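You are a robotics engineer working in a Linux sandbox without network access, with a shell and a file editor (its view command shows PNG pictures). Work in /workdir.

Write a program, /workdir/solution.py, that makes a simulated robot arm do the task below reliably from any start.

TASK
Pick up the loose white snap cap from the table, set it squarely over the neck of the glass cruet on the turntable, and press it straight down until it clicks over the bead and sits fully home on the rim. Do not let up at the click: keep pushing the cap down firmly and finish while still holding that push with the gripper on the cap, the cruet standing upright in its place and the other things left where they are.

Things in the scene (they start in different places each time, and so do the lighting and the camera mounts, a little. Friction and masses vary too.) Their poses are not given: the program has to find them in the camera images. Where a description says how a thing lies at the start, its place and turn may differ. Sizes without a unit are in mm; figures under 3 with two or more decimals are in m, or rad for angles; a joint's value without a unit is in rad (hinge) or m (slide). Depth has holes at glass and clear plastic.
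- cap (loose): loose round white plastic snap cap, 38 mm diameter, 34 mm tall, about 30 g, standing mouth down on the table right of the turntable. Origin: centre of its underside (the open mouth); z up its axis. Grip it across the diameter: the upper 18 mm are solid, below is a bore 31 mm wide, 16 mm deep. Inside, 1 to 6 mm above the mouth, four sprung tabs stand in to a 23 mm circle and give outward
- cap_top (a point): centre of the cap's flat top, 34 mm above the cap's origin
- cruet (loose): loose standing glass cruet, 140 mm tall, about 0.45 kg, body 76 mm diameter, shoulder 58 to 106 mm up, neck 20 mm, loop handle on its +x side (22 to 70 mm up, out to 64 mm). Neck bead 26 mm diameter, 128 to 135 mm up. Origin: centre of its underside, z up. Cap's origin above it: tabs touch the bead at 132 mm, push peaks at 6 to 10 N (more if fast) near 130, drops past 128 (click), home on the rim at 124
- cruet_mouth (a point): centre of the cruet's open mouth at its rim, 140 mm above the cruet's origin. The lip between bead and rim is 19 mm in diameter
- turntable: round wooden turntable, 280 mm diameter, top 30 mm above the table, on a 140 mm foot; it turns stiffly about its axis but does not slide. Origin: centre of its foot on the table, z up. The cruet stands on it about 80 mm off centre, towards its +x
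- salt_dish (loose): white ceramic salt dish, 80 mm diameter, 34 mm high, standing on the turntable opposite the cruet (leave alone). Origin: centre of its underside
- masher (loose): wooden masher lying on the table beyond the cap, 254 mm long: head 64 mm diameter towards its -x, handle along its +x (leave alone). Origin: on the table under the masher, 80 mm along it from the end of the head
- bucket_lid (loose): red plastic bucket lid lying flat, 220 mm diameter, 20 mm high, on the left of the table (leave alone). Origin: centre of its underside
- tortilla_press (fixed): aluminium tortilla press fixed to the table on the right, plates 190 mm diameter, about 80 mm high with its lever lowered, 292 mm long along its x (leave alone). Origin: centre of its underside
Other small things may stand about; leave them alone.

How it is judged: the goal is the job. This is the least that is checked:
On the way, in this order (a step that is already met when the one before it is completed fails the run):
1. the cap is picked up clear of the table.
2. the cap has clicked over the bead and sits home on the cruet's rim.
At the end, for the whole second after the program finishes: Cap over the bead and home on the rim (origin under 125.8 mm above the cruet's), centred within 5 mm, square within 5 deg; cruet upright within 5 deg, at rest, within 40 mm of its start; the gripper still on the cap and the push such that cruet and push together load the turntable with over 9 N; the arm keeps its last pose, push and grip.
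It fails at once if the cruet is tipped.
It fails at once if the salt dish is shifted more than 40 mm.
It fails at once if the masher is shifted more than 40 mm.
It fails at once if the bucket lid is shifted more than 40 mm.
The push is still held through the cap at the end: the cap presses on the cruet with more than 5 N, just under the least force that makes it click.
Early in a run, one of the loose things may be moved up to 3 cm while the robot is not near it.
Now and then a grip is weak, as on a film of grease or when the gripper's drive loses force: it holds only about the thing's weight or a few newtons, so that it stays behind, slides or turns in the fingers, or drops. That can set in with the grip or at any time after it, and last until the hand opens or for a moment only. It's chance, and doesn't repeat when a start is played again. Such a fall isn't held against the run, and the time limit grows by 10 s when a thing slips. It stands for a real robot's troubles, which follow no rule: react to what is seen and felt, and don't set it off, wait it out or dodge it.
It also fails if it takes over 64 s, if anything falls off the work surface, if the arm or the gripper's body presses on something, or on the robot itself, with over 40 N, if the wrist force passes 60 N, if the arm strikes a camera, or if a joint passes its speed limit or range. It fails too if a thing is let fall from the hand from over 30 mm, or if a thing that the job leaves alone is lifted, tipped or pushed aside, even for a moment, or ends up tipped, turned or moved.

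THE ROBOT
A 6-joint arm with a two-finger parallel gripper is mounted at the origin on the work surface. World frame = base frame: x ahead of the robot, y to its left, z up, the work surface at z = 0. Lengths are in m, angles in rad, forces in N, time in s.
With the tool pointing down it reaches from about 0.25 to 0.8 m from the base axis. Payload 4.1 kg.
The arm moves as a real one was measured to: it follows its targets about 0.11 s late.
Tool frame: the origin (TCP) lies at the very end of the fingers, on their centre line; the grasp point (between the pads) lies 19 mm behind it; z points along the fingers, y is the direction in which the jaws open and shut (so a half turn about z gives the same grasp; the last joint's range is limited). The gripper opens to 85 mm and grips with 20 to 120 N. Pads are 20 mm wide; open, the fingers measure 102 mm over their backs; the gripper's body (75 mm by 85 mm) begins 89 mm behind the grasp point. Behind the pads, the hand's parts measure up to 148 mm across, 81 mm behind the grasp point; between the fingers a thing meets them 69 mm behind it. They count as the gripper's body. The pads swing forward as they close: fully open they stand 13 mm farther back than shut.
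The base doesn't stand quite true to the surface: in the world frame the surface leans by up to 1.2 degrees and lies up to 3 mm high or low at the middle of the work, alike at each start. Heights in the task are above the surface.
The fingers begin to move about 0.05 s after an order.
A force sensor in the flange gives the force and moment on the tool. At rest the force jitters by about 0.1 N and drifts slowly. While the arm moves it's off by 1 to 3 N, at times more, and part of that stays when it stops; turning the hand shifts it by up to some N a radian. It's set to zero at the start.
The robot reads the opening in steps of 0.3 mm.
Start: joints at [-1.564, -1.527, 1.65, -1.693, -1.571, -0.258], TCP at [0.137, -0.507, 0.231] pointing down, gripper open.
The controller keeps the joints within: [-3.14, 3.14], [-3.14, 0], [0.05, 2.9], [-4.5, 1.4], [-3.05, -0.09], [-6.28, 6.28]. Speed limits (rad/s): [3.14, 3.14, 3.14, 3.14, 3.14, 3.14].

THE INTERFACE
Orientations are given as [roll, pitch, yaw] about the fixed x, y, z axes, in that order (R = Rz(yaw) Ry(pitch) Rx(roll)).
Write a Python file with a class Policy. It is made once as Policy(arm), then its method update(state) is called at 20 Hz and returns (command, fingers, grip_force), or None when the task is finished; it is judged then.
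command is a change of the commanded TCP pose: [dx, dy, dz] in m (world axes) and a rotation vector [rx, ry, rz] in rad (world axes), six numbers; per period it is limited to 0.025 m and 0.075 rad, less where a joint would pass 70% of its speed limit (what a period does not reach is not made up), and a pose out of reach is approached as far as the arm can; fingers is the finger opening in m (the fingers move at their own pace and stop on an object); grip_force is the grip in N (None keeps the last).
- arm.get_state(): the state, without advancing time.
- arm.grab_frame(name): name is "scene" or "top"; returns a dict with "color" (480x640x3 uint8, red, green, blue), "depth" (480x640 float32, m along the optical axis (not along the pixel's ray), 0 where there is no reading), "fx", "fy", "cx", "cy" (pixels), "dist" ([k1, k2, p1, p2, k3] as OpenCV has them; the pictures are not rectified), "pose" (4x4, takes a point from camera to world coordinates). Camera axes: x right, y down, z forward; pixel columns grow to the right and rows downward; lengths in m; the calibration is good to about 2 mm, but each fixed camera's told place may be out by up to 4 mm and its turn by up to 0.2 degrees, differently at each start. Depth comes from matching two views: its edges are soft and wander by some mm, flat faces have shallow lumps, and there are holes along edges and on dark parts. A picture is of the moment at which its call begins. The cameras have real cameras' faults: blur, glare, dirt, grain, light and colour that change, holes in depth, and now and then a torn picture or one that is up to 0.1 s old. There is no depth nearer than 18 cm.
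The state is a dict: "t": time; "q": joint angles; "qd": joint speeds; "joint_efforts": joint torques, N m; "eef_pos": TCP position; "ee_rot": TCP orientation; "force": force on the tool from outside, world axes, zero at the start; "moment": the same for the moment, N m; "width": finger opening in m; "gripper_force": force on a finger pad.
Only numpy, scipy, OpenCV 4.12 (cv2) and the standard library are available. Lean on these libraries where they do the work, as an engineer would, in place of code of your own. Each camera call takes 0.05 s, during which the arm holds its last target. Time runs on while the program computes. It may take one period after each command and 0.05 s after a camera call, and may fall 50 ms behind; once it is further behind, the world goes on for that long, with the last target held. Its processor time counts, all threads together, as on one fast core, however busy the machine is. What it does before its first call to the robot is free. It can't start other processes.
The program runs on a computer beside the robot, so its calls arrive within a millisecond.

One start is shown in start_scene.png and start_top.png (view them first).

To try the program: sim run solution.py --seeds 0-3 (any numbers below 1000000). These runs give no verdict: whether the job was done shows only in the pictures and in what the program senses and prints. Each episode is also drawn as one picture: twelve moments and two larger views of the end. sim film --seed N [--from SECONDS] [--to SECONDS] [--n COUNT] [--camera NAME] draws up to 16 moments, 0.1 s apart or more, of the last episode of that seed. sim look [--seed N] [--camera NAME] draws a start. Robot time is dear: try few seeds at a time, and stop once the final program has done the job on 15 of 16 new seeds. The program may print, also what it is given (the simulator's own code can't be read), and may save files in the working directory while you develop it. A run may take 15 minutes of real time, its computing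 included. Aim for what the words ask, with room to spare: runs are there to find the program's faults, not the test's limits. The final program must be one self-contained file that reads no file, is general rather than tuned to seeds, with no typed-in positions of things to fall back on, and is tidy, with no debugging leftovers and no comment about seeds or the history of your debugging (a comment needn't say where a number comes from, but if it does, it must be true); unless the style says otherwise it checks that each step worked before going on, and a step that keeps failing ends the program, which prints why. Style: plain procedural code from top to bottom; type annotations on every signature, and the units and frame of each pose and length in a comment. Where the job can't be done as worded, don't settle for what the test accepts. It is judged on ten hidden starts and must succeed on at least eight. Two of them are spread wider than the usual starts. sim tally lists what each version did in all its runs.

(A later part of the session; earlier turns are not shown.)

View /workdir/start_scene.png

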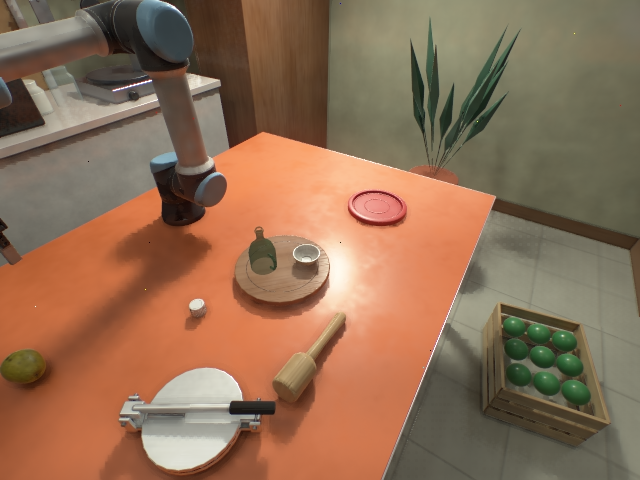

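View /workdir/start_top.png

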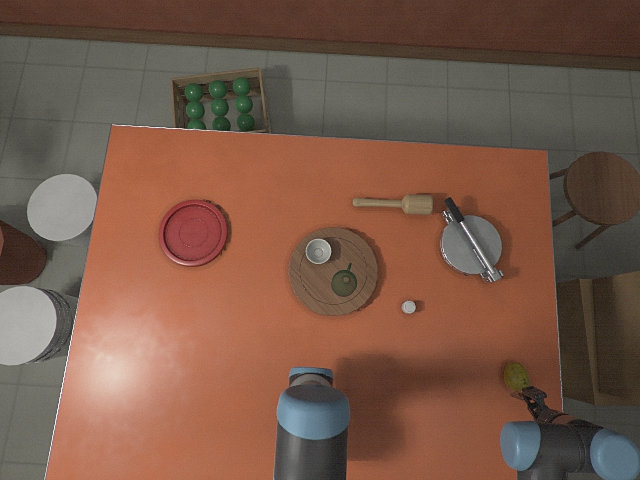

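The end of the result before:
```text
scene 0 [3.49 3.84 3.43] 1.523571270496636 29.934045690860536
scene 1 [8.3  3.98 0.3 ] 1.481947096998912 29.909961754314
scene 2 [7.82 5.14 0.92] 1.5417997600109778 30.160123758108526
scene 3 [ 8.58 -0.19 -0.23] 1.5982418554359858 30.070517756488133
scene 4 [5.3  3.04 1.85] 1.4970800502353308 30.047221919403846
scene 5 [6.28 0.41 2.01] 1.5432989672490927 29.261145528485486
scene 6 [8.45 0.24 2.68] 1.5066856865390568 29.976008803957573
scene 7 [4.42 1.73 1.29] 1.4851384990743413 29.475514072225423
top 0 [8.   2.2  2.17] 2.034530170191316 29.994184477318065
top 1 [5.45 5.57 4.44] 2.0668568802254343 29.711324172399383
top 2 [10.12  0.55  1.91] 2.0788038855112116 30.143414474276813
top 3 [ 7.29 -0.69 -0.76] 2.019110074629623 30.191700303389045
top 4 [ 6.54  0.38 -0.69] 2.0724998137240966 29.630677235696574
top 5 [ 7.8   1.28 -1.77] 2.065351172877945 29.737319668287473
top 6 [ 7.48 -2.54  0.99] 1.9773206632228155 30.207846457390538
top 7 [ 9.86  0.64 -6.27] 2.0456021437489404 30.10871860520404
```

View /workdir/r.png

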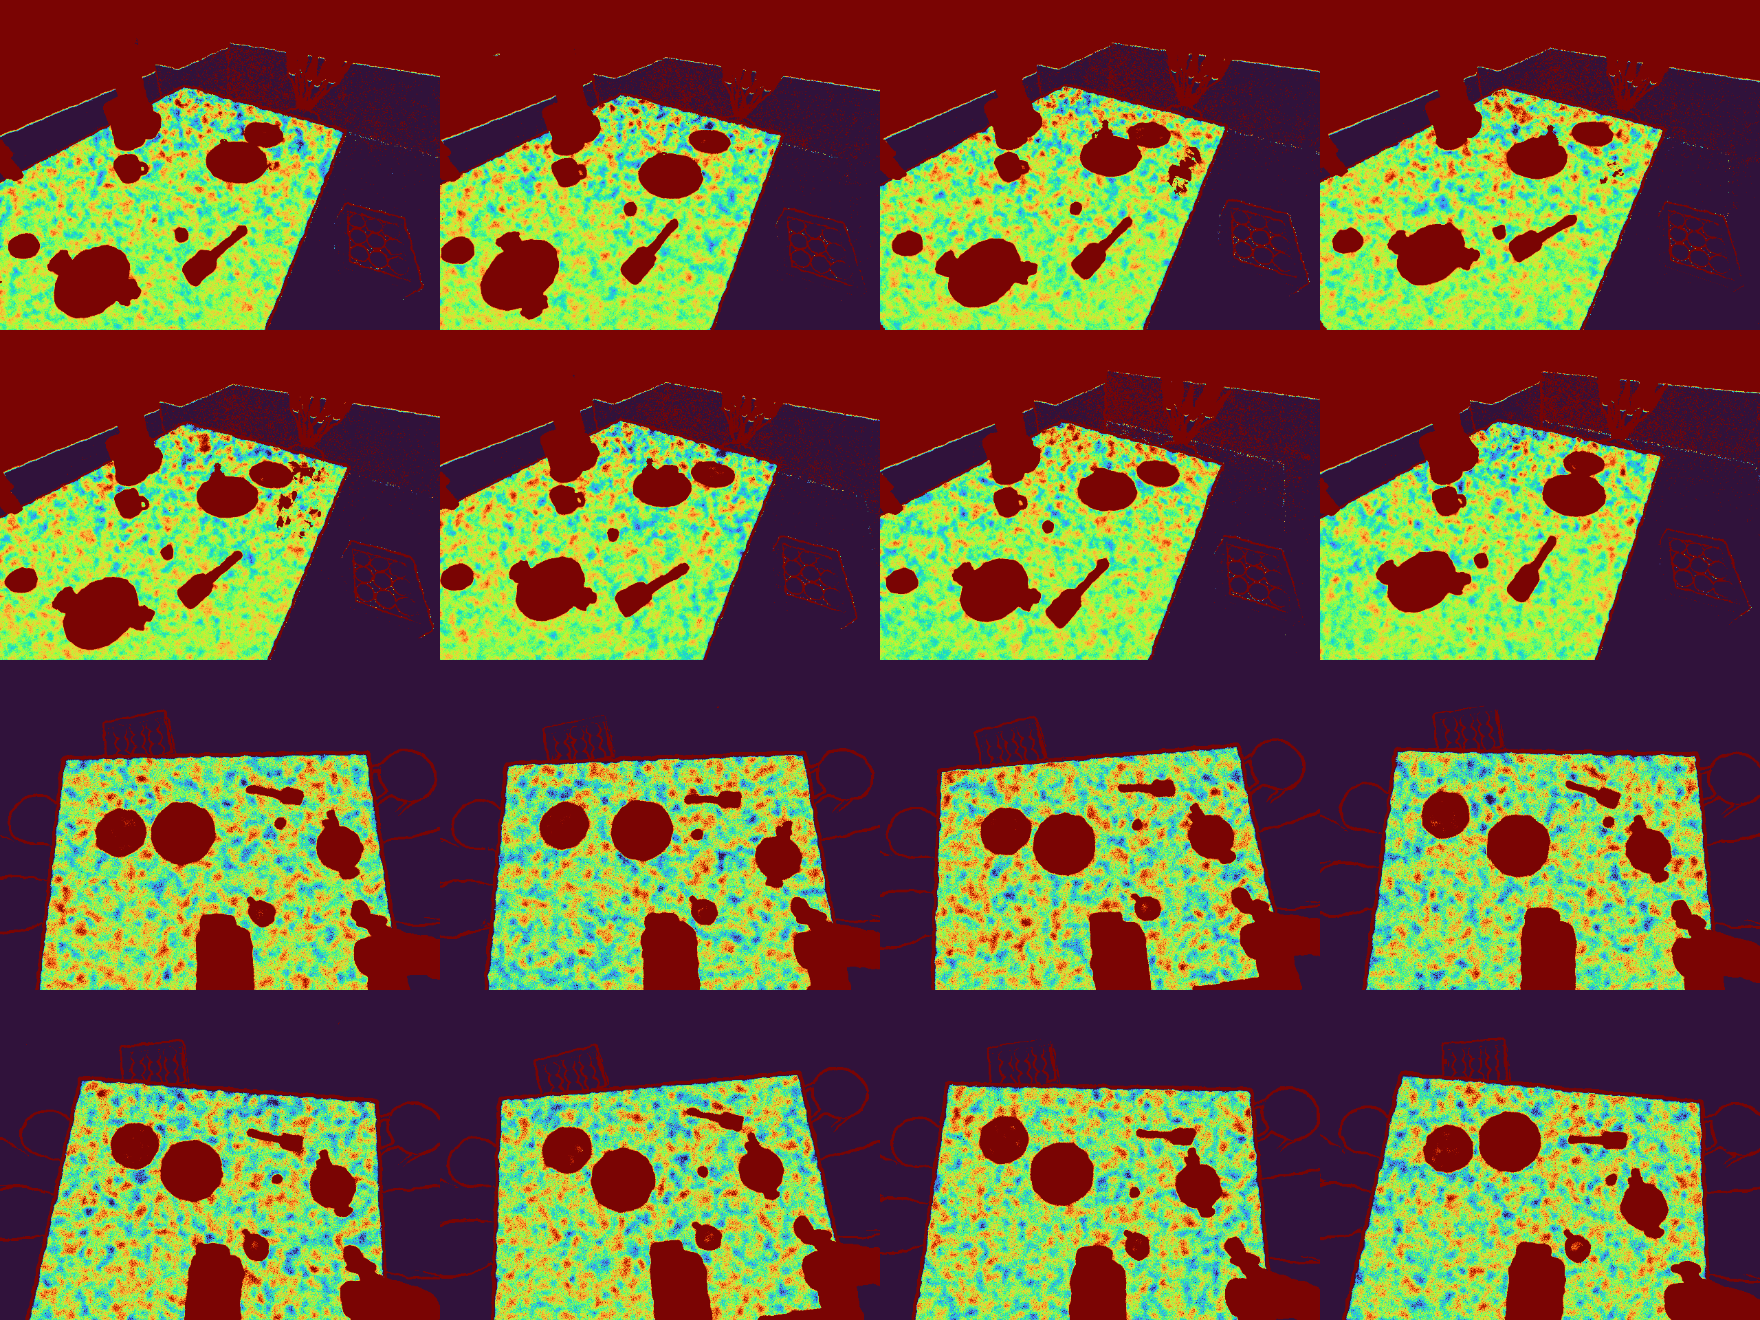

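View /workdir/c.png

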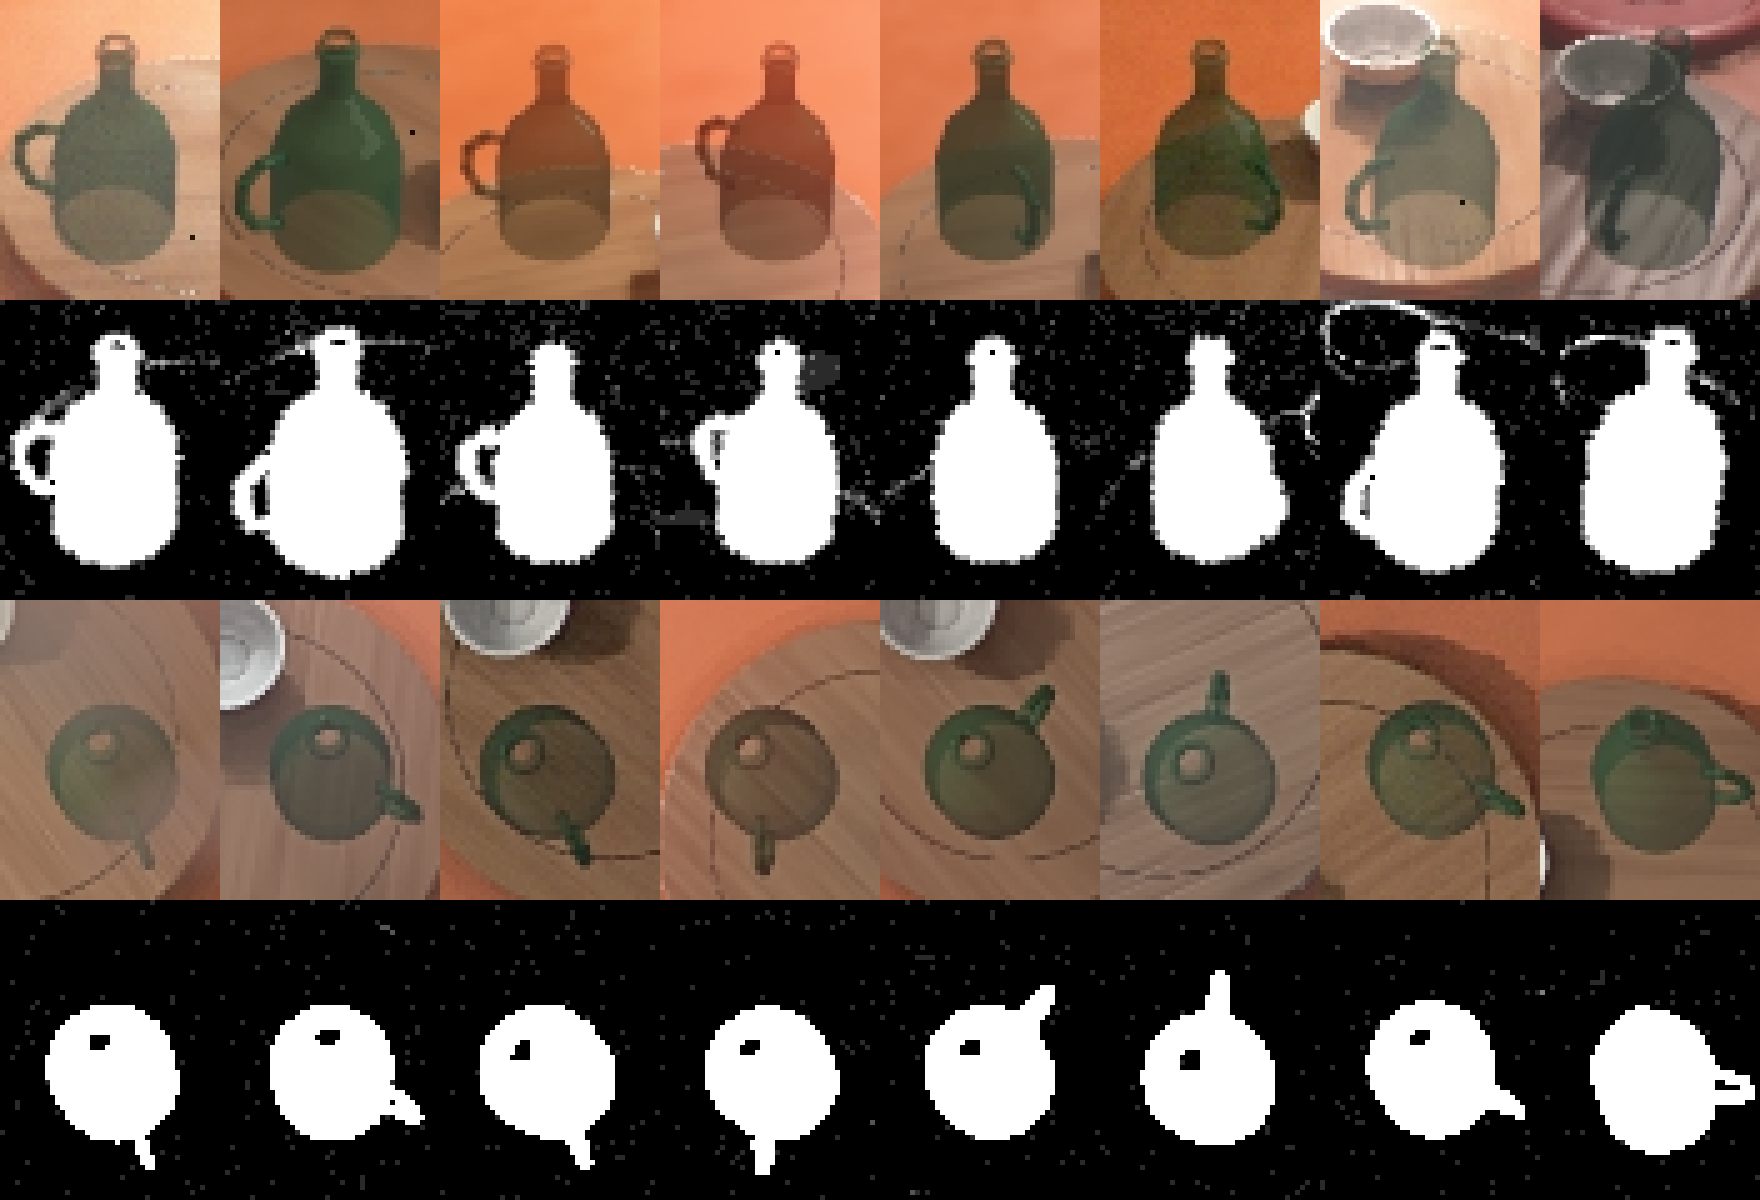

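```bash
cd /workdir; cat > exp1.py <<'E'
import numpy as np, cv2, pickle
from scipy import ndimage as ni
from scipy.spatial.transform import Rotation as Rot
np.set_printoptions(precision=2,suppress=True,linewidth=170)
def K(f): return np.array([[f['fx'],0,f['cx']],[0,f['fy'],f['cy']],[0,0,1]])
def rays(f,uv):
    n=cv2.undistortPoints(np.asarray(uv,float).reshape(-1,1,2),K(f),f['dist'])[:,0]
    return np.c_[n,np.ones(len(n))]@f['pose'][:3,:3].T
def at(f,u,v,z):
    r=rays(f,[u,v])[0];return f['pose'][:3,3]+r*(z-f['pose'][2,3])/r[2]
class Policy:
    def __init__(s, arm):
        s.arm=arm;s.g=s.run();s.w=.085;s.rec={}
    def update(s, st):
        s.st=st
        return next(s.g,None)
    def go(s,p,yaw,v=.3,wait=8):
        R=Rot.from_euler('xyz',[np.pi,0,yaw]);d=np.r_[p-s.p,(R*s.R.inv()).as_rotvec()]
        n=int(max(np.linalg.norm(d[:3])/v,np.linalg.norm(d[3:])/.8,.3)*20)+1
        for k in np.diff((1-np.cos(np.linspace(0,np.pi,n+1)))/2): yield d*k,s.w,80
        s.p=np.array(p);s.R=R
        for i in range(wait): yield np.zeros(6),s.w,80
        print('t',s.st['t'],'err',(s.st['eef_pos']-s.p)*1e3,s.st['force'],s.st['width'],s.st['gripper_force'])
    def snap(s,k):
        s.rec[k]=(s.st,{n:[s.arm.grab_frame(n) for i in range(4)] for n in('scene','top')})
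    def run(s):
        s.p=s.st['eef_pos'].copy();s.R=Rot.from_euler('xyz',s.st['ee_rot'])
        s.snap('start');f=s.rec['start'][1]['top'][0];d=f['depth'];vv,uu=np.mgrid[:480,:640]
        P=np.stack([(uu-f['cx'])/f['fx']*d,(vv-f['cy'])/f['fy']*d,d],-1)@f['pose'][:3,:3].T+f['pose'][:3,3]
        n,l,S,C=cv2.connectedComponentsWithStats(((P[...,2]>.018)&(d>0)).astype(np.uint8))
        for i in range(1,n):
            p=at(f,*C[i],.03)
            if 80<S[i,4]<220 and .3<p[0]<.75 and -.4<p[1]<.05: cap=p
        n,l,S,C=cv2.connectedComponentsWithStats(cv2.morphologyEx(ni.binary_fill_holes(d==0).astype(np.uint8),cv2.MORPH_OPEN,cv2.getStructuringElement(cv2.MORPH_ELLIPSE,(19,19))))
        for i in range(1,n):
            p=at(f,*C[i],.062)
            if .3<p[0]<.8 and -.2<p[1]<.4: cr=p
        print(cap*1e3,cr*1e3)
        cam=s.rec['start'][1]['scene'][0]['pose'][:3,3];yaw=np.arctan2(*(cam-cr)[1::-1]);print(yaw)
        yield from s.go(np.r_[cap[:2],.15],yaw)
        yield from s.go(np.r_[cap[:2],.012],yaw,.15)
        s.w=0
        for i in range(20):
            yield np.zeros(6),0,80
            print(s.st['width'],s.st['gripper_force'],s.st['force'])
        s.snap('grip')
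        yield from s.go(np.r_[cap[:2],.05],yaw,.2)
        s.snap('lift')
        yield from s.go(np.r_[cap[:2],.22],yaw,.2)
        yield from s.go(np.r_[cr[:2],.22],yaw)
        s.snap('h1')
        yield from s.go(np.r_[cr[:2],.22],yaw+.6)
        s.snap('h2')
        yield from s.go(np.r_[cr[:2],.195],yaw)
        s.snap('h3')
        f0=s.st['force'];m0=s.st['moment']
        for i in range(110):
            F=s.st['force']-f0
            print(s.st['eef_pos']*1e3,'%.2f'%(s.p[2]*1e3),F,(s.st['moment']-m0)*1e3,s.st['width'])
            if F[2]>18: break
            s.p[2]-=.0003
            yield np.array([0,0,-.0003,0,0,0]),0,80
        for i in range(30):
            yield np.zeros(6),0,80
            if i%3==0:print(s.st['eef_pos']*1e3,s.st['force']-f0)
        s.snap('end')
        pickle.dump(s.rec,open('/workdir/data/e_%.5f.pkl'%f['pose'][0,3],'wb'))
E
sim run exp1.py --seeds 0-1; ls pics
```

```text
seed 0: stopped at 20.10 s: the program stopped with an error, or used up its computing time (20.1 s)
  peaks (forces smoothed over 0.04 s; joint_speed as a share of its limit): {'wrist_N': 22.1, 'joint_speed': 0.36}
  printed:
    [ 597.69 -288.05   30.  ] [534.52  86.16  62.  ]
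    -1.0390693124631913
    t 2.55 err [ 0.    0.   -0.01] [-2.82  0.14 -0.83] 0.085067 0.0
    t 3.9 err [-0.  0.  0.] [-2.05 -0.18 -0.67] 0.085067 0.0
    0.085067 0.0 [-2.07  0.12 -0.57]
    0.079156 0.0 [-2.32  0.25 -0.88]
    0.071703 0.0 [-2.11  0.06 -0.95]
    0.06399300000000001 0.0 [-2.19  0.01 -0.68]
    0.05654 0.0 [-2.4   0.46 -0.58]
    0.049087000000000006 0.0 [-2.15  0.28 -0.56]
    0.041634000000000004 0.0 [-2.17  0.16 -0.51]
    0.034695000000000004 45.554989613592625 [-4.19  1.76 11.83]
    0.032639 80.7230070233345 [-3.48  0.67  6.07]
    0.032639 80.83638936281204 [-3.58  0.88  7.23]
    0.032639 80.83732858300209 [-3.39  0.91  7.03]
    0.032639 80.8367671072483 [-3.19  0.81  7.14]
    0.032639 80.8363924920559 [-3.31  0.92  7.2 ]
    0.032639 80.83619222044945 [-3.25  0.94  6.98]
    0.032639 80.83624184131622 [-3.23  1.    7.  ]
    0.032639 80.83619132637978 [-3.48  1.04  7.07]
    0.032639 80.83567589521408 [-3.31  0.61  7.31]
    0.032639 80.83618775010109 [-3.21  0.92  6.93]
    0.032639 80.83585873246193 [-3.33  0.57  6.91]
    0.032639 80.83588197827339 [-3.3   0.94  6.92]
    t 6.05 err [-0.01  0.01 -0.03] [-1.97  0.61 -0.99] 0.032639 80.22327840328217
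    t 7.7 err [-0.01  0.01 -0.04] [-1.2   0.33 -1.12] 0.032639 80.22173389792442
    t 9.4 err [-0.01  0.   -0.02] [-1.65 -0.11 -0.12] 0.032639 80.21768510341644
    t 11.0 err [-0.01 -0.   -0.03] [-5.36 -1.25 -0.26] 0.032639 80.20568445324898
    t 12.6 err [-0.01  0.   -0.02] [-1.92  0.69  0.28] 0.032639 80.21684423089027
    [534.5   86.17 194.98] 195.00 [0. 0. 0.] [0. 0. 0.] 0.032639
    [534.51  86.17 194.97] 194.70 [-0.28  0.05  0.02] [ -9.29 -10.77 -15.88] 0.032639
    [534.52  86.17 194.87] 194.40 [-0.18  0.28 -0.31] [-17.65  -7.85   3.5 ] 0.032639
    [534.52  86.16 194.66] 194.10 [ 0.08 -0.04 -0.13] [ 14.98 -17.74   3.66] 0.032639
    [534.51  86.17 194.39] 193.80 [-0.21 -0.01  0.2 ] [-13.84   0.63  -0.64] 0.032639
    [534.51  86.17 194.1 ] 193.50 [-0.47 -0.34 -0.33] [-14.1   -8.83 -13.41] 0.032639
    [534.51  86.17 193.81] 193.20 [-0.43 -0.98 -0.81] [-35.97  17.4   -7.43] 0.032639
    [534.51  86.17 193.51] 192.90 [-0.75 -0.61  0.03] [-27.43  14.82  -8.54] 0.032639
    [534.51  86.17 193.21] 192.60 [-1.14 -0.4  -0.18] [-6.78 16.92  1.36] 0.032639
    [534.5   86.17 192.9 ] 192.30 [-1.33  0.07  0.  ] [ -5.17  30.44 -12.02] 0.032639
    [534.51  86.17 192.61] 192.00 [-1.03  0.   -0.16] [-17.01  19.02   0.86] 0.032639
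    [534.5   86.17 192.3 ] 191.70 [-0.89  0.14 -0.36] [  5.1   17.22 -11.27] 0.032639
    [534.5   86.17 192.  ] 191.40 [-0.67 -0.42 -0.16] [ -7.89  20.93 -12.01] 0.032639
    [534.5   86.17 191.71] 191.10 [-0.62 -0.63 -0.74] [-37.28  11.78 -10.83] 0.032639
    [534.51  86.17 191.41] 190.80 [-0.26 -0.69 -0.55] [-49.46   4.48 -16.23] 0.032639
    [534.5   86.17 191.11] 190.50 [-0.05 -0.52 -0.54] [-33.95 -21.81  -1.34] 0.032639
    [534.5   86.17 190.81] 190.20 [-0.04 -0.58 -0.32] [-21.43 -20.67  -2.11] 0.032639
    [534.51  86.17 190.51] 189.90 [-0.13 -0.26 -0.12] [-19.38 -22.73  -5.42] 0.032639
    [534.5   86.17 190.21] 189.60 [-0.53  0.11  0.08] [-2.9  13.49 -8.99] 0.032639
    [534.5   86.17 189.91] 189.30 [-1.11  0.04 -0.1 ] [-0.58 13.97 10.52] 0.032639
    [534.5   86.17 189.6 ] 189.00 [-0.33  0.28  0.01] [-15.52  -6.36  -2.9 ] 0.032639
    [534.51  86.17 189.31] 188.70 [-0.66  0.37 -0.27] [ -4.26   0.01 -13.45] 0.032639
    [534.5   86.17 189.01] 188.40 [-0.67  0.14  0.17] [-16.11  13.02  -7.3 ] 0.032639
    [534.51  86.17 188.71] 188.10 [-0.55  0.43 -0.28] [12.57 -0.32 -7.84] 0.032639
    [534.5   86.17 188.41] 187.80 [-0.32 -0.04 -0.27] [-19.21   8.39   2.44] 0.032639
    [534.51  86.17 188.11] 187.50 [-0.46 -0.03  0.03] [-3.79  3.46 -2.53] 0.032639
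    [534.5   86.17 187.81] 187.20 [-0.47 -0.04 -0.13] [  4.49  -6.76 -14.21] 0.032639
    [534.51  86.17 187.51] 186.90 [-0.3  -0.31 -0.24] [-5.69 -4.11  0.85] 0.032639
    [534.5   86.17 187.21] 186.60 [-0.03 -0.76 -0.33] [-28.63 -20.8    6.03] 0.032639
    [534.51  86.17 186.91] 186.30 [-0.4  -0.7  -0.26] [-18.86 -11.41  -5.22] 0.032639
    [534.51  86.17 186.61] 186.00 [-0.24 -0.29 -0.03] [-26.05 -22.77   2.39] 0.032639
    [534.5   86.17 186.31] 185.70 [-0.58 -0.68 -0.25] [-39.15  -0.7    0.9 ] 0.032639
    [534.51  86.16 186.01] 185.40 [-0.21 -0.53 -0.4 ] [-39.35  -1.57  -3.39] 0.032639
    [534.51  86.16 185.71] 185.10 [-0.2  -0.74 -0.83] [-34.75   0.38  -2.05] 0.032639
    [534.51  86.17 185.41] 184.80 [-0.07 -0.58 -0.66] [-28.01   7.9   -6.37] 0.032639
    [534.51  86.17 185.11] 184.50 [-0.38 -0.64 -0.77] [-34.52  -7.05  -7.49] 0.032639
    [534.51  86.16 184.81] 184.20 [-0.11 -0.61 -0.71] [-18.17  -9.58  -1.61] 0.032639
    [534.51  86.17 184.51] 183.90 [-0.07 -0.72 -0.57] [-33.34  -6.36  -9.71] 0.032639
    [534.51  86.17 184.21] 183.60 [-0.09 -0.77 -0.47] [-21.86 -17.25  -2.91] 0.032639
    [534.51  86.17 183.91] 183.30 [-0.05 -0.47 -0.75] [-23.82 -15.17 -15.27] 0.032639
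    [534.5   86.17 183.61] 183.00 [-0.29 -0.45 -0.73] [-16.29 -15.     9.45] 0.032639
    [534.5   86.17 183.31] 182.70 [-0.16 -0.74 -0.03] [-38.46  -5.92  -9.37] 0.032639
    [534.5   86.17 183.01] 182.40 [-0.17 -0.2  -0.05] [-21.78   5.27  -2.51] 0.032639
    [534.51  86.17 182.71] 182.10 [-1.08 -0.57 -0.34] [-29.92  20.3   -1.75] 0.032639
    [534.5   86.17 182.41] 181.80 [-0.61 -0.93  0.11] [-34.86  -5.64  -5.41] 0.032639
    [534.5   86.17 182.11] 181.50 [-0.27 -0.56  0.12] [-27.18 -15.68  -4.45] 0.032639
    [534.51  86.17 181.81] 181.20 [-0.05 -0.94 -0.23] [-34.24 -11.51 -14.99] 0.032639
    [534.5   86.17 181.51] 180.90 [-0.21 -0.97 -0.27] [-34.72 -27.51  -7.77] 0.032639
    [534.51  86.16 181.22] 180.60 [-0.47 -0.85 -0.2 ] [-65.44  20.67 -10.63] 0.032639
    [534.52  86.15 180.94] 180.30 [-0.37 -0.61  0.53] [-98.73  74.37  -3.33] 0.032639
    [534.53  86.13 180.68] 180.00 [-0.91 -1.34  1.04] [-172.44  171.39   -2.4 ] 0.032639
    [534.53  86.11 180.41] 179.70 [-1.25 -1.88  0.85] [-250.7   236.36  -19.63] 0.032639
    [534.52  86.08 180.11] 179.40 [-0.98 -2.07  1.37] [-308.96  276.5   -24.09] 0.032639
    [534.52  86.05 179.84] 179.10 [-0.47 -1.86  1.8 ] [-364.01  351.19   -6.35] 0.032639
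    [534.53  86.03 179.57] 178.80 [-0.56 -1.24  2.03] [-360.53  320.09   -4.25] 0.032639
    [534.52  86.04 179.25] 178.50 [-0.09 -1.35  0.9 ] [-305.87  250.36  -20.74] 0.032639
    [534.5   86.05 178.91] 178.20 [-0.71 -0.86  0.63] [-302.95  284.09   -2.24] 0.032639
    [534.49  86.07 178.59] 177.90 [-1.26 -0.79  0.43] [-217.49  306.12   -0.22] 0.032639
    [534.45  86.09 178.24] 177.60 [-1.03 -0.45 -0.26] [-173.89  280.2     7.32] 0.032639
    [534.44  86.11 177.9 ] 177.30 [-0.96  0.06 -0.34] [-123.74  252.39    9.44] 0.032639
    [534.43  86.12 177.59] 177.00 [-0.88 -0.13 -0.2 ] [-117.77  265.2     3.76] 0.032639
    [534.43  86.12 177.28] 176.70 [-1.2  -0.38 -0.29] [-147.6   262.39  -15.58] 0.032639
    [534.42  86.12 176.98] 176.40 [-0.63 -0.11 -0.09] [-132.14  257.46  -11.29] 0.032639
    [534.43  86.12 176.68] 176.10 [-1.11 -0.44 -0.55] [-122.81  254.95   -8.72] 0.032639
    [534.43  86.12 176.38] 175.80 [-0.87 -0.71 -0.49] [-132.47  242.42  -11.56] 0.032639
    [534.43  86.11 176.08] 175.50 [-1.11 -0.73  0.71] [-164.08  315.85    0.48] 0.032639
    [534.46  86.1  175.85] 175.20 [-1.56 -1.01  2.5 ] [-229.33  479.63    6.74] 0.032639
    [534.52  86.08 175.69] 174.90 [-2.56 -0.95  4.96] [-251.21  627.86   17.47] 0.032639
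    [534.59  86.06 175.53] 174.60 [-3.11 -1.2   6.4 ] [-279.02  765.26    3.79] 0.032639
    [534.64  86.05 175.36] 174.30 [-2.78 -1.05  7.59] [-290.95  853.85   11.41] 0.032639
    [534.67  86.03 175.15] 174.00 [-2.62 -0.79  7.13] [-273.49  890.62   -3.12] 0.032639
    [534.59  86.08 174.76] 173.70 [-1.67  0.09  2.49] [-77.04 514.84  -6.94] 0.032639
    [534.51  86.12 174.26] 173.40 [-1.8  -0.39  3.5 ] [-109.18  541.69    7.39] 0.032639
    [534.54  86.12 173.98] 173.10 [-2.2  -0.06  4.64] [-90.99 606.86   3.67] 0.032639
    [534.59  86.12 173.76] 172.80 [-2.53 -0.14  5.47] [-99.01 674.22   3.64] 0.032639
    [534.63  86.12 173.54] 172.50 [-2.77  0.02  6.42] [-103.51  704.76   19.23] 0.032639
    [534.67  86.11 173.31] 172.20 [-2.23 -0.42  6.57] [-129.73  690.93    1.85] 0.032639
    [534.7   86.1  173.05] 171.90 [-2.3  -0.27  6.93] [-143.84  642.     -8.19] 0.032639
    [534.7   86.1  172.76] 171.60 [-1.54 -0.71  6.87] [-140.79  623.36    7.74] 0.032639
    [534.71  86.09 172.48] 171.30 [-1.97 -1.38  6.74] [-178.8   661.51  -16.61] 0.032639
    [534.7   86.1  172.17] 171.00 [-1.84 -1.34  6.76] [-174.11  620.94   -7.15] 0.032639
    [534.69  86.1  171.84] 170.70 [-1.61 -0.88  5.97]Traceback (most recent call last):
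      File "/workdir/exp1.py", line 16, in update
        return next(s.g,None)
      File "/workdir/exp1.py", line 67, in run
        pickle.dump(s.rec,open('/workdir/data/e_%.5f.pkl'%f['pose'][0,3],'wb'))
        ~~~~~~~~~~~^^^^^^^^^^^^^^^^^^^^^^^^^^^^^^^^^^^^^^^^^^^^^^^^^^^^^^^^^^^^
    OSError: [Errno 27] File too large
     [-130.66  546.57   -6.09] 0.032639
    [534.64  86.11 171.45] 170.40 [-1.11 -0.38  4.46] [-92.32 435.77 -16.13] 0.032639
    [534.57  86.12 171.03] 170.10 [-1.73 -0.76  2.43] [-97.41 400.76   3.52] 0.032639
    [534.49  86.13 170.56] 169.80 [-0.93 -0.89  0.24] [-129.08  310.94    0.09] 0.032639
    [534.42  86.15 170.12] 169.50 [-1.25 -0.62 -1.95] [-56.97 176.98 -16.53] 0.032639
    [534.34  86.17 169.65] 169.20 [-0.53 -0.69 -3.86] [-15.5   66.65 -18.76] 0.032639
    [534.27  86.19 169.2 ] 168.90 [ 0.14 -0.86 -5.29] [-37.73 -10.02 -11.74] 0.032639
    [534.23  86.19 168.8 ] 168.60 [-0.34 -1.11 -5.27] [-48.32 -11.82 -11.45] 0.032639
    [534.24  86.19 168.5 ] 168.30 [-0.37 -1.35 -5.12] [-65.09 -34.88 -20.09] 0.032639
    [534.24  86.19 168.19] 168.00 [-0.4  -1.72 -5.56] [-56.89 -24.08 -14.32] 0.032639
    [534.24  86.19 167.89] 167.70 [-0.18 -1.29 -5.66] [-55.31 -30.21 -24.68] 0.032639
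    [534.31  86.19 167.66] 167.40 [-0.35 -1.27 -4.87] [-24.66 -81.64 -27.24] 0.032639
    [534.36  86.19 167.43] 167.10 [-0.33 -1.27 -4.4 ] [-26.93 -97.87 -12.95] 0.032639
    [534.41  86.18 167.2 ] 166.80 [-0.31 -0.64 -2.98] [   0.34 -111.41  -10.28] 0.032639
    [534.47  86.19 166.98] 166.50 [-0.45 -0.28 -1.99] [  13.52 -126.6    -9.85] 0.032639
    [534.53  86.18 166.77] 166.20 [-0.33  0.21 -0.07] [  44.49 -129.28   -1.46] 0.032639
    [534.63  86.18 166.62] 165.90 [-0.47  0.35  1.49] [ 58.06 -83.88  10.59] 0.032639
    [534.73  86.17 166.49] 165.60 [-0.45  0.26  3.88] [ 68.6  -33.83  -4.73] 0.032639
    [534.83  86.16 166.36] 165.30 [-0.51  0.19  6.46] [58.57 33.19 -3.49] 0.032639
    [534.94  86.16 166.25] 165.00 [-0.64  0.25  9.19] [ 63.77 101.68  -6.23] 0.032639
    [535.04  86.15 166.15] 164.70 [-0.66  0.06 11.62] [ 93.9  196.76   8.08] 0.032639
    [535.15  86.15 166.05] 164.40 [-1.09 -0.05 13.95] [ 83.63 313.59 -15.74] 0.032639
    [535.24  86.14 165.94] 164.10 [-1.31  0.14 16.37] [ 93.28 436.9   10.26] 0.032639
    [535.35  86.13 165.85] 163.80 [-2.19  0.03 18.43] [ 89.07 576.46  -4.19] 0.032639
    [535.46  86.12 165.76] [-2.69 -0.27 20.86]
    [535.59  86.1  165.72] [-2.   -0.59 21.51]
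    [535.6   86.1  165.72] [-2.04 -0.5  21.66]
    [535.6   86.1  165.72] [-2.   -0.64 21.61]
    [535.6   86.1  165.72] [-2.13 -0.74 21.78]
    [535.6   86.1  165.72] [-2.32 -0.91 21.73]
    [535.6   86.1  165.72] [-1.85 -0.61 21.62]
    [535.59  86.1  165.71] [-2.34 -0.65 21.68]
    [535.59  86.1  165.71] [-2.36 -0.62 21.8 ]
    [535.6   86.1  165.72] [-2.04 -0.58 21.76]
seed 1: stopped at 19.20 s: the program stopped with an error, or used up its computing time (19.2 s)
  peaks (forces smoothed over 0.04 s; joint_speed as a share of its limit): {'wrist_N': 20.73, 'joint_speed': 0.36}
  printed:
    [ 541.8  -168.86   30.  ] [573.51  24.55  62.  ]
    -1.0552056903214726
    t 2.6 err [-0.  0. -0.] [ 0.43  1.45 -0.65] 0.085067 0.0
    t 3.95 err [-0.  0.  0.] [ 0.95  1.63 -0.45] 0.085067 0.0
    0.085067 0.0 [ 0.86  1.9  -0.47]
    0.079156 0.0 [ 0.6   1.77 -0.82]
    0.071703 0.0 [ 0.63  1.77 -0.98]
    0.06399300000000001 0.0 [ 0.92  1.75 -0.76]
    0.05654 0.0 [ 0.78  1.72 -0.73]
    0.049087000000000006 0.0 [ 0.77  1.73 -0.76]
    0.041634000000000004 0.0 [ 0.5   1.87 -0.63]
    0.034181 0.0 [ 0.48  2.04 -0.43]
    0.026471 0.0 [ 0.73  1.67 -0.55]
    0.019018 0.0 [ 0.6   1.72 -0.63]
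    0.011565 0.0 [ 0.85  1.95 -0.25]
    0.004112 0.0 [ 0.65  1.89 -0.62]
    0.000257 0.0 [ 0.9   1.82 -0.76]
    0.0 0.0 [ 0.66  1.55 -0.46]
    0.0 0.0 [ 0.41  1.72 -0.58]
    0.0 0.0 [ 0.79  2.06 -0.55]
    0.0 0.0 [ 0.89  2.09 -0.52]
    0.0 0.0 [ 0.89  1.91 -0.7 ]
    0.0 0.0 [ 0.57  1.79 -0.34]
    0.0 0.0 [ 0.8   1.69 -0.53]
    t 6.1 err [ 0.01 -0.    0.  ] [ 0.43  1.35 -0.17] 0.0 0.0
    t 7.75 err [ 0. -0.  0.] [ 0.88  1.09 -0.11] 0.0 0.0
    t 8.85 err [0.   0.01 0.  ] [ 0.76  1.06 -0.02] 0.0 0.0
    t 10.45 err [0. 0. 0.] [2.56 3.13 0.13] 0.0 0.0
    t 12.05 err [0. 0. 0.] [0.83 0.51 0.09] 0.0 0.0
    [573.51  24.55 195.  ] 195.00 [0. 0. 0.] [0. 0. 0.] 0.0
    [573.51  24.55 195.  ] 194.70 [ 0.23  0.24 -0.01] [-18.74  -4.38  -2.84] 0.0
    [573.52  24.55 194.9 ] 194.40 [0.25 0.08 0.29] [-5.99 -3.91 -2.17] 0.0
    [573.52  24.55 194.69] 194.10 [-0.01  0.36  0.55] [-13.61   6.93  -8.84] 0.0
    [573.51  24.55 194.42] 193.80 [-0.04  0.87  0.77] [-24.32 -18.58 -22.49] 0.0
    [573.51  24.55 194.13] 193.50 [-0.17  0.78  0.89] [  1.66   4.73 -16.19] 0.0
    [573.51  24.55 193.83] 193.20 [-0.59  0.53  0.65] [ -6.25 -22.14 -15.18] 0.0
    [573.51  24.55 193.53] 192.90 [-0.26  0.76  0.49] [ -7.91  -6.17 -29.22] 0.0
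    [573.51  24.55 193.23] 192.60 [0.29 1.01 0.57] [-11.16  -2.38 -12.33] 0.0
    [573.51  24.55 192.93] 192.30 [0.53 1.04 0.29] [ -7.78 -13.56 -18.54] 0.0
    [573.51  24.55 192.63] 192.00 [0.05 0.87 0.73] [ -9.35  -9.14 -14.87] 0.0
    [573.5   24.55 192.33] 191.70 [ 0.39 -0.03  0.51] [-18.67  -9.32   1.07] 0.0
    [573.51  24.55 192.03] 191.40 [0.06 0.44 0.74] [-7.73  3.57 -6.12] 0.0
    [573.51  24.55 191.73] 191.10 [0.2  0.51 0.44] [ -6.52  -7.75 -11.73] 0.0
    [573.51  24.55 191.44] 190.80 [-0.04  0.28  0.59] [-6.32 -8.34 -6.4 ] 0.0
    [573.51  24.55 191.14] 190.50 [-0.35  0.21  0.72] [-22.04   0.39 -20.36] 0.0
    [573.5   24.55 190.83] 190.20 [0.37 0.91 0.74] [-14.76   8.08 -17.15] 0.0
    [573.51  24.55 190.53] 189.90 [0.15 1.06 0.81] [-20.41  17.97   1.31] 0.0
    [573.51  24.55 190.23] 189.60 [0.61 0.84 0.82] [-10.88  -6.31 -11.01] 0.0
    [573.51  24.55 189.93] 189.30 [0.41 0.3  0.9 ] [-28.92 -14.26  10.12] 0.0
    [573.51  24.55 189.63] 189.00 [0.51 0.5  0.95] [-32.23 -16.97   1.82] 0.0
    [573.5   24.55 189.33] 188.70 [0.33 0.98 1.1 ] [-37.07 -10.63  -9.91] 0.0
    [573.51  24.55 189.04] 188.40 [0.77 1.06 0.62] [-5.4  -5.27 -4.59] 0.0
    [573.51  24.55 188.73] 188.10 [0.59 0.66 0.61] [-12.34  -3.69  -6.93] 0.0
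    [573.51  24.55 188.43] 187.80 [0.74 0.79 0.28] [-8.26 -5.45  0.26] 0.0
    [573.51  24.55 188.14] 187.50 [ 0.34  0.84 -0.  ] [ -3.62  -6.07 -19.22] 0.0
    [573.51  24.55 187.84] 187.20 [0.46 1.08 0.25] [ -1.98 -18.01  -4.04] 0.0
    [573.51  24.55 187.53] 186.90 [ 0.84  0.91 -0.22] [-6.4   2.15 -9.36] 0.0
    [573.51  24.55 187.23] 186.60 [ 0.51  1.34 -0.38] [ -3.26  13.7  -12.17] 0.0
    [573.51  24.55 186.93] 186.30 [ 0.2   1.39 -0.36] [ 7.4   8.31 -4.4 ] 0.0
    [573.51  24.55 186.64] 186.00 [ 0.04  1.07 -0.34] [-2.65  3.68 -4.65] 0.0
    [573.51  24.55 186.34] 185.70 [ 0.45  1.01 -0.03] [ -1.2   -9.92 -10.91] 0.0
    [573.51  24.55 186.04] 185.40 [0.46 1.01 0.19] [-29.95   0.29  12.17] 0.0
    [573.51  24.55 185.73] 185.10 [-0.11  1.2   0.15] [ 6.62 -8.86 -4.55] 0.0
    [573.51  24.55 185.43] 184.80 [0.49 0.9  0.18] [-8.65 -4.17  0.72] 0.0
    [573.51  24.55 185.13] 184.50 [0.68 1.2  0.3 ] [-4.73 -6.89  8.94] 0.0
    [573.51  24.55 184.83] 184.20 [0.48 0.97 0.65] [-12.98   1.72   5.61] 0.0
    [573.51  24.55 184.54] 183.90 [0.12 0.84 0.13] [  3.56   2.17 -19.48] 0.0
    [573.51  24.55 184.23] 183.60 [0.07 0.63 0.38] [ -7.89   0.8  -12.95] 0.0
    [573.51  24.55 183.93] 183.30 [-0.33  0.81  0.23] [-19.9    1.99 -15.74] 0.0
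    [573.51  24.55 183.63] 183.00 [-0.7   0.89 -0.05] [  3.05   4.35 -10.56] 0.0
    [573.51  24.55 183.33] 182.70 [-0.42  1.15 -0.38] [-15.64  -7.91 -13.49] 0.0
    [573.51  24.55 183.03] 182.40 [-0.15  1.   -0.15] [  3.53  16.85 -12.36] 0.0
    [573.51  24.55 182.73] 182.10 [ 0.35  1.18 -0.14] [-1.52 -9.36  8.56] 0.0
    [573.51  24.55 182.43] 181.80 [0.13 0.83 0.28] [-17.7  -15.43 -16.22] 0.0
    [573.51  24.55 182.13] 181.50 [0.58 1.07 0.21] [ 13.25  -6.28 -15.55] 0.0
    [573.51  24.55 181.83] 181.20 [0.49 0.63 0.15] [-17.12   0.69   7.1 ] 0.0
    [573.51  24.55 181.53] 180.90 [0.19 0.91 0.15] [-20.15   0.2  -12.18] 0.0
    [573.51  24.55 181.24] 180.60 [0.12 1.22 0.45] [-17.72   1.53  -6.39] 0.0
    [573.51  24.55 180.93] 180.30 [0.02 1.4  0.09] [  7.72 -11.74  -6.93] 0.0
    [573.51  24.55 180.63] 180.00 [-0.13  1.06  0.33] [-11.91   1.7  -11.48] 0.0
    [573.51  24.55 180.33] 179.70 [0.27 0.41 0.29] [ 3.11 -6.88 -6.69] 0.0
    [573.51  24.55 180.03] 179.40 [-0.36  0.94  0.15] [  8.91  -1.9  -13.81] 0.0
    [573.51  24.55 179.74] 179.10 [-0.05 -0.29  0.61] [-17.95   4.54 -28.36] 0.0
    [573.51  24.55 179.43] 178.80 [-0.28 -0.14  0.37] [-19.15  -4.38 -11.52] 0.0
    [573.51  24.55 179.13] 178.50 [0.24 0.12 0.12] [-8.34 -9.95 -9.95] 0.0
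    [573.51  24.55 178.83] 178.20 [ 0.22  0.58 -0.39] [ -5.24   4.14 -15.47] 0.0
    [573.51  24.55 178.54] 177.90 [-0.29  0.7  -0.34] [ 5.04  9.76 -3.08] 0.0
    [573.51  24.55 178.24] 177.60 [0.4  0.38 0.13] [-9.25  8.45  9.24] 0.0
    [573.51  24.55 177.94] 177.30 [0.47 0.61 0.02] [-11.67  -7.64  -1.72] 0.0
    [573.51  24.55 177.63] 177.00 [0.47 0.12 0.24] [ 7.09 -1.37 -1.43] 0.0
    [573.51  24.55 177.33] 176.70 [ 0.65  0.08 -0.04] [-14.09  -4.91  10.05] 0.0
    [573.51  24.55 177.04] 176.40 [ 0.19  0.37 -0.12] [  0.42  -3.83 -10.62] 0.0
    [573.51  24.55 176.73] 176.10 [ 0.04  0.02 -0.21] [-1.14  2.67 -5.78] 0.0
    [573.51  24.55 176.43] 175.80 [-0.    0.2  -0.39] [  3.52  -8.66 -10.26] 0.0
    [573.51  24.55 176.13] 175.50 [-0.21 -0.01 -0.21] [ -7.33   6.55 -13.58] 0.0
    [573.51  24.55 175.83] 175.20 [-0.52  0.87 -0.15] [ 7.47 -1.58 -4.78] 0.0
    [573.51  24.55 175.54] 174.90 [-0.11  0.66 -0.37] [-13.85 -16.27 -21.6 ] 0.0
    [573.5   24.55 175.23] 174.60 [-0.36  0.82  0.05] [-15.09 -11.84 -23.32] 0.0
    [573.51  24.55 174.93] 174.30 [-0.51  0.74 -0.42] [ -5.88  14.03 -25.31] 0.0
    [573.51  24.55 174.63] 174.00 [-0.58  0.52 -0.03] [ -0.72   6.13 -34.97] 0.0
    [573.51  24.55 174.33] 173.70 [-0.65  0.22  0.07] [ -0.56  -0.44 -37.06] 0.0
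    [573.51  24.55 174.03] 173.40 [-0.73  0.56  0.36] [ -2.61   0.38 -32.75] 0.0
    [573.51  24.55 173.73] 173.10 [-0.36  0.06  0.67] [-21.     0.95 -12.49] 0.0
    [573.51  24.55 173.44] 172.80 [-0.09  0.13  0.2 ] [-10.24   2.85 -15.87] 0.0
    [573.51  24.55 173.13] 172.50 [-0.78  0.27  0.43] [-17.19   6.24 -31.62] 0.0
    [573.51  24.55 172.83] 172.20 [-0.46  0.41  0.39] [-16.    20.53 -15.88] 0.0
    [573.51  24.55 172.53] 171.90 [-0.34  0.89  0.31] [  7.72  -0.14 -10.58] 0.0
    [573.51  24.55 172.23] 171.60 [-0.26  0.25  0.26] [ -0.66 -13.5   -4.68] 0.0
    [573.51  24.55 171.94] 171.30 [-0.15  0.07  0.26] [  2.21  12.11 -28.68] 0.0
    [573.51  24.55 171.63] 171.00 [0.16 0.4  0.38] [-12.27  -1.55  -8.87] 0.0
    [573.51  24.55 171.33] 170.70 [-0.15  0.39  0.27] [-18.08   0.27  -9.59] 0.0
    [573.51  24.55 171.03] 170.40 [-0.41  0.83  0.39] [-32.76  -1.81   1.16] 0.0
    [573.51  24.55 170.73] 170.10 [-0.15  0.74  0.46] [-13.83  -3.72   9.15] 0.0
    [573.51  24.55 170.43] 169.80 [-0.14  0.95  0.64] [-18.99  13.2  -34.11] 0.0
    [573.51  24.55 170.14] 169.50 [-0.71  0.6   0.73] [-22.08 -15.94 -27.06] 0.0
    [573.51  24.55 169.83] 169.20 [-0.61  0.76  0.99] [-15.14  -6.2  -22.57] 0.0
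    [573.51  24.55 169.53] 168.90 [-0.36  0.32  0.55] [-18.28   6.53 -13.41] 0.0
    [573.51  24.55 169.23] 168.60 [-0.29  0.86  0.73] [-16.62  -1.66 -10.94] 0.0
    [573.55  24.55 168.98] 168.30 [0.03 0.75 2.08] [11.9  17.53 -7.79] -0.0
    [573.63  24.53 168.81] 168.00 [-0.79  0.62  3.92] [ 31.72  63.08 -10.32] -0.0
    [573.71  24.53 168.66] 167.70 [-0.78  0.9   5.86] [ 65.88 110.68 -31.51] -0.0
    [573.79  24.52 168.53] 167.40 [-0.82  0.86  7.94] [ 83.12 182.83 -15.48] -0.0
    [573.88  24.51 168.39] 167.10 [-1.18  1.24  9.6 ] [126.87 271.19 -10.31] -0.0
    [573.96  24.5  168.27] 166.80Traceback (most recent call last):
      File "/workdir/exp1.py", line 16, in update
        return next(s.g,None)
      File "/workdir/exp1.py", line 67, in run
        pickle.dump(s.rec,open('/workdir/data/e_%.5f.pkl'%f['pose'][0,3],'wb'))
        ~~~~~~~~~~~^^^^^^^^^^^^^^^^^^^^^^^^^^^^^^^^^^^^^^^^^^^^^^^^^^^^^^^^^^^^
    OSError: [Errno 27] File too large
     [-1.29  1.53 11.77] [160.94 331.77  14.89] -0.0
    [574.05  24.5  168.16] 166.50 [-1.69  1.69 13.8 ] [199.08 432.42 -13.24] -0.0
    [574.14  24.49 168.05] 166.20 [-2.06  1.81 16.09] [212.43 524.48 -10.84] -0.0
    [574.23  24.48 167.95] 165.90 [-2.75  1.86 18.37] [234.41 646.91   0.22] -0.0
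    [574.32  24.47 167.85] [-2.53  1.82 19.54]
    [574.43  24.47 167.79] [-2.37  1.85 20.69]
    [574.44  24.47 167.79] [-2.51  1.75 20.76]
    [574.44  24.47 167.79] [-2.74  1.9  20.68]
    [574.44  24.47 167.79] [-2.49  2.01 20.89]
    [574.44  24.47 167.79] [-2.2   1.9  20.86]
    [574.44  24.47 167.8 ] [-2.23  1.74 20.97]
    [574.44  24.47 167.8 ] [-2.19  1.88 20.68]
    [574.44  24.47 167.8 ] [-2.47  1.99 20.81]
    [574.44  24.47 167.8 ] [-2.33  2.06 20.91]
seed 0 drawn, picture: /workdir/pics/film_10_0.png
seed 1 drawn, picture: /workdir/pics/film_10_1.png
2 run
film_10_0.png
film_10_1.png
```

View /workdir/pics/film_10_0.png

View /workdir/pics/film_10_1.png

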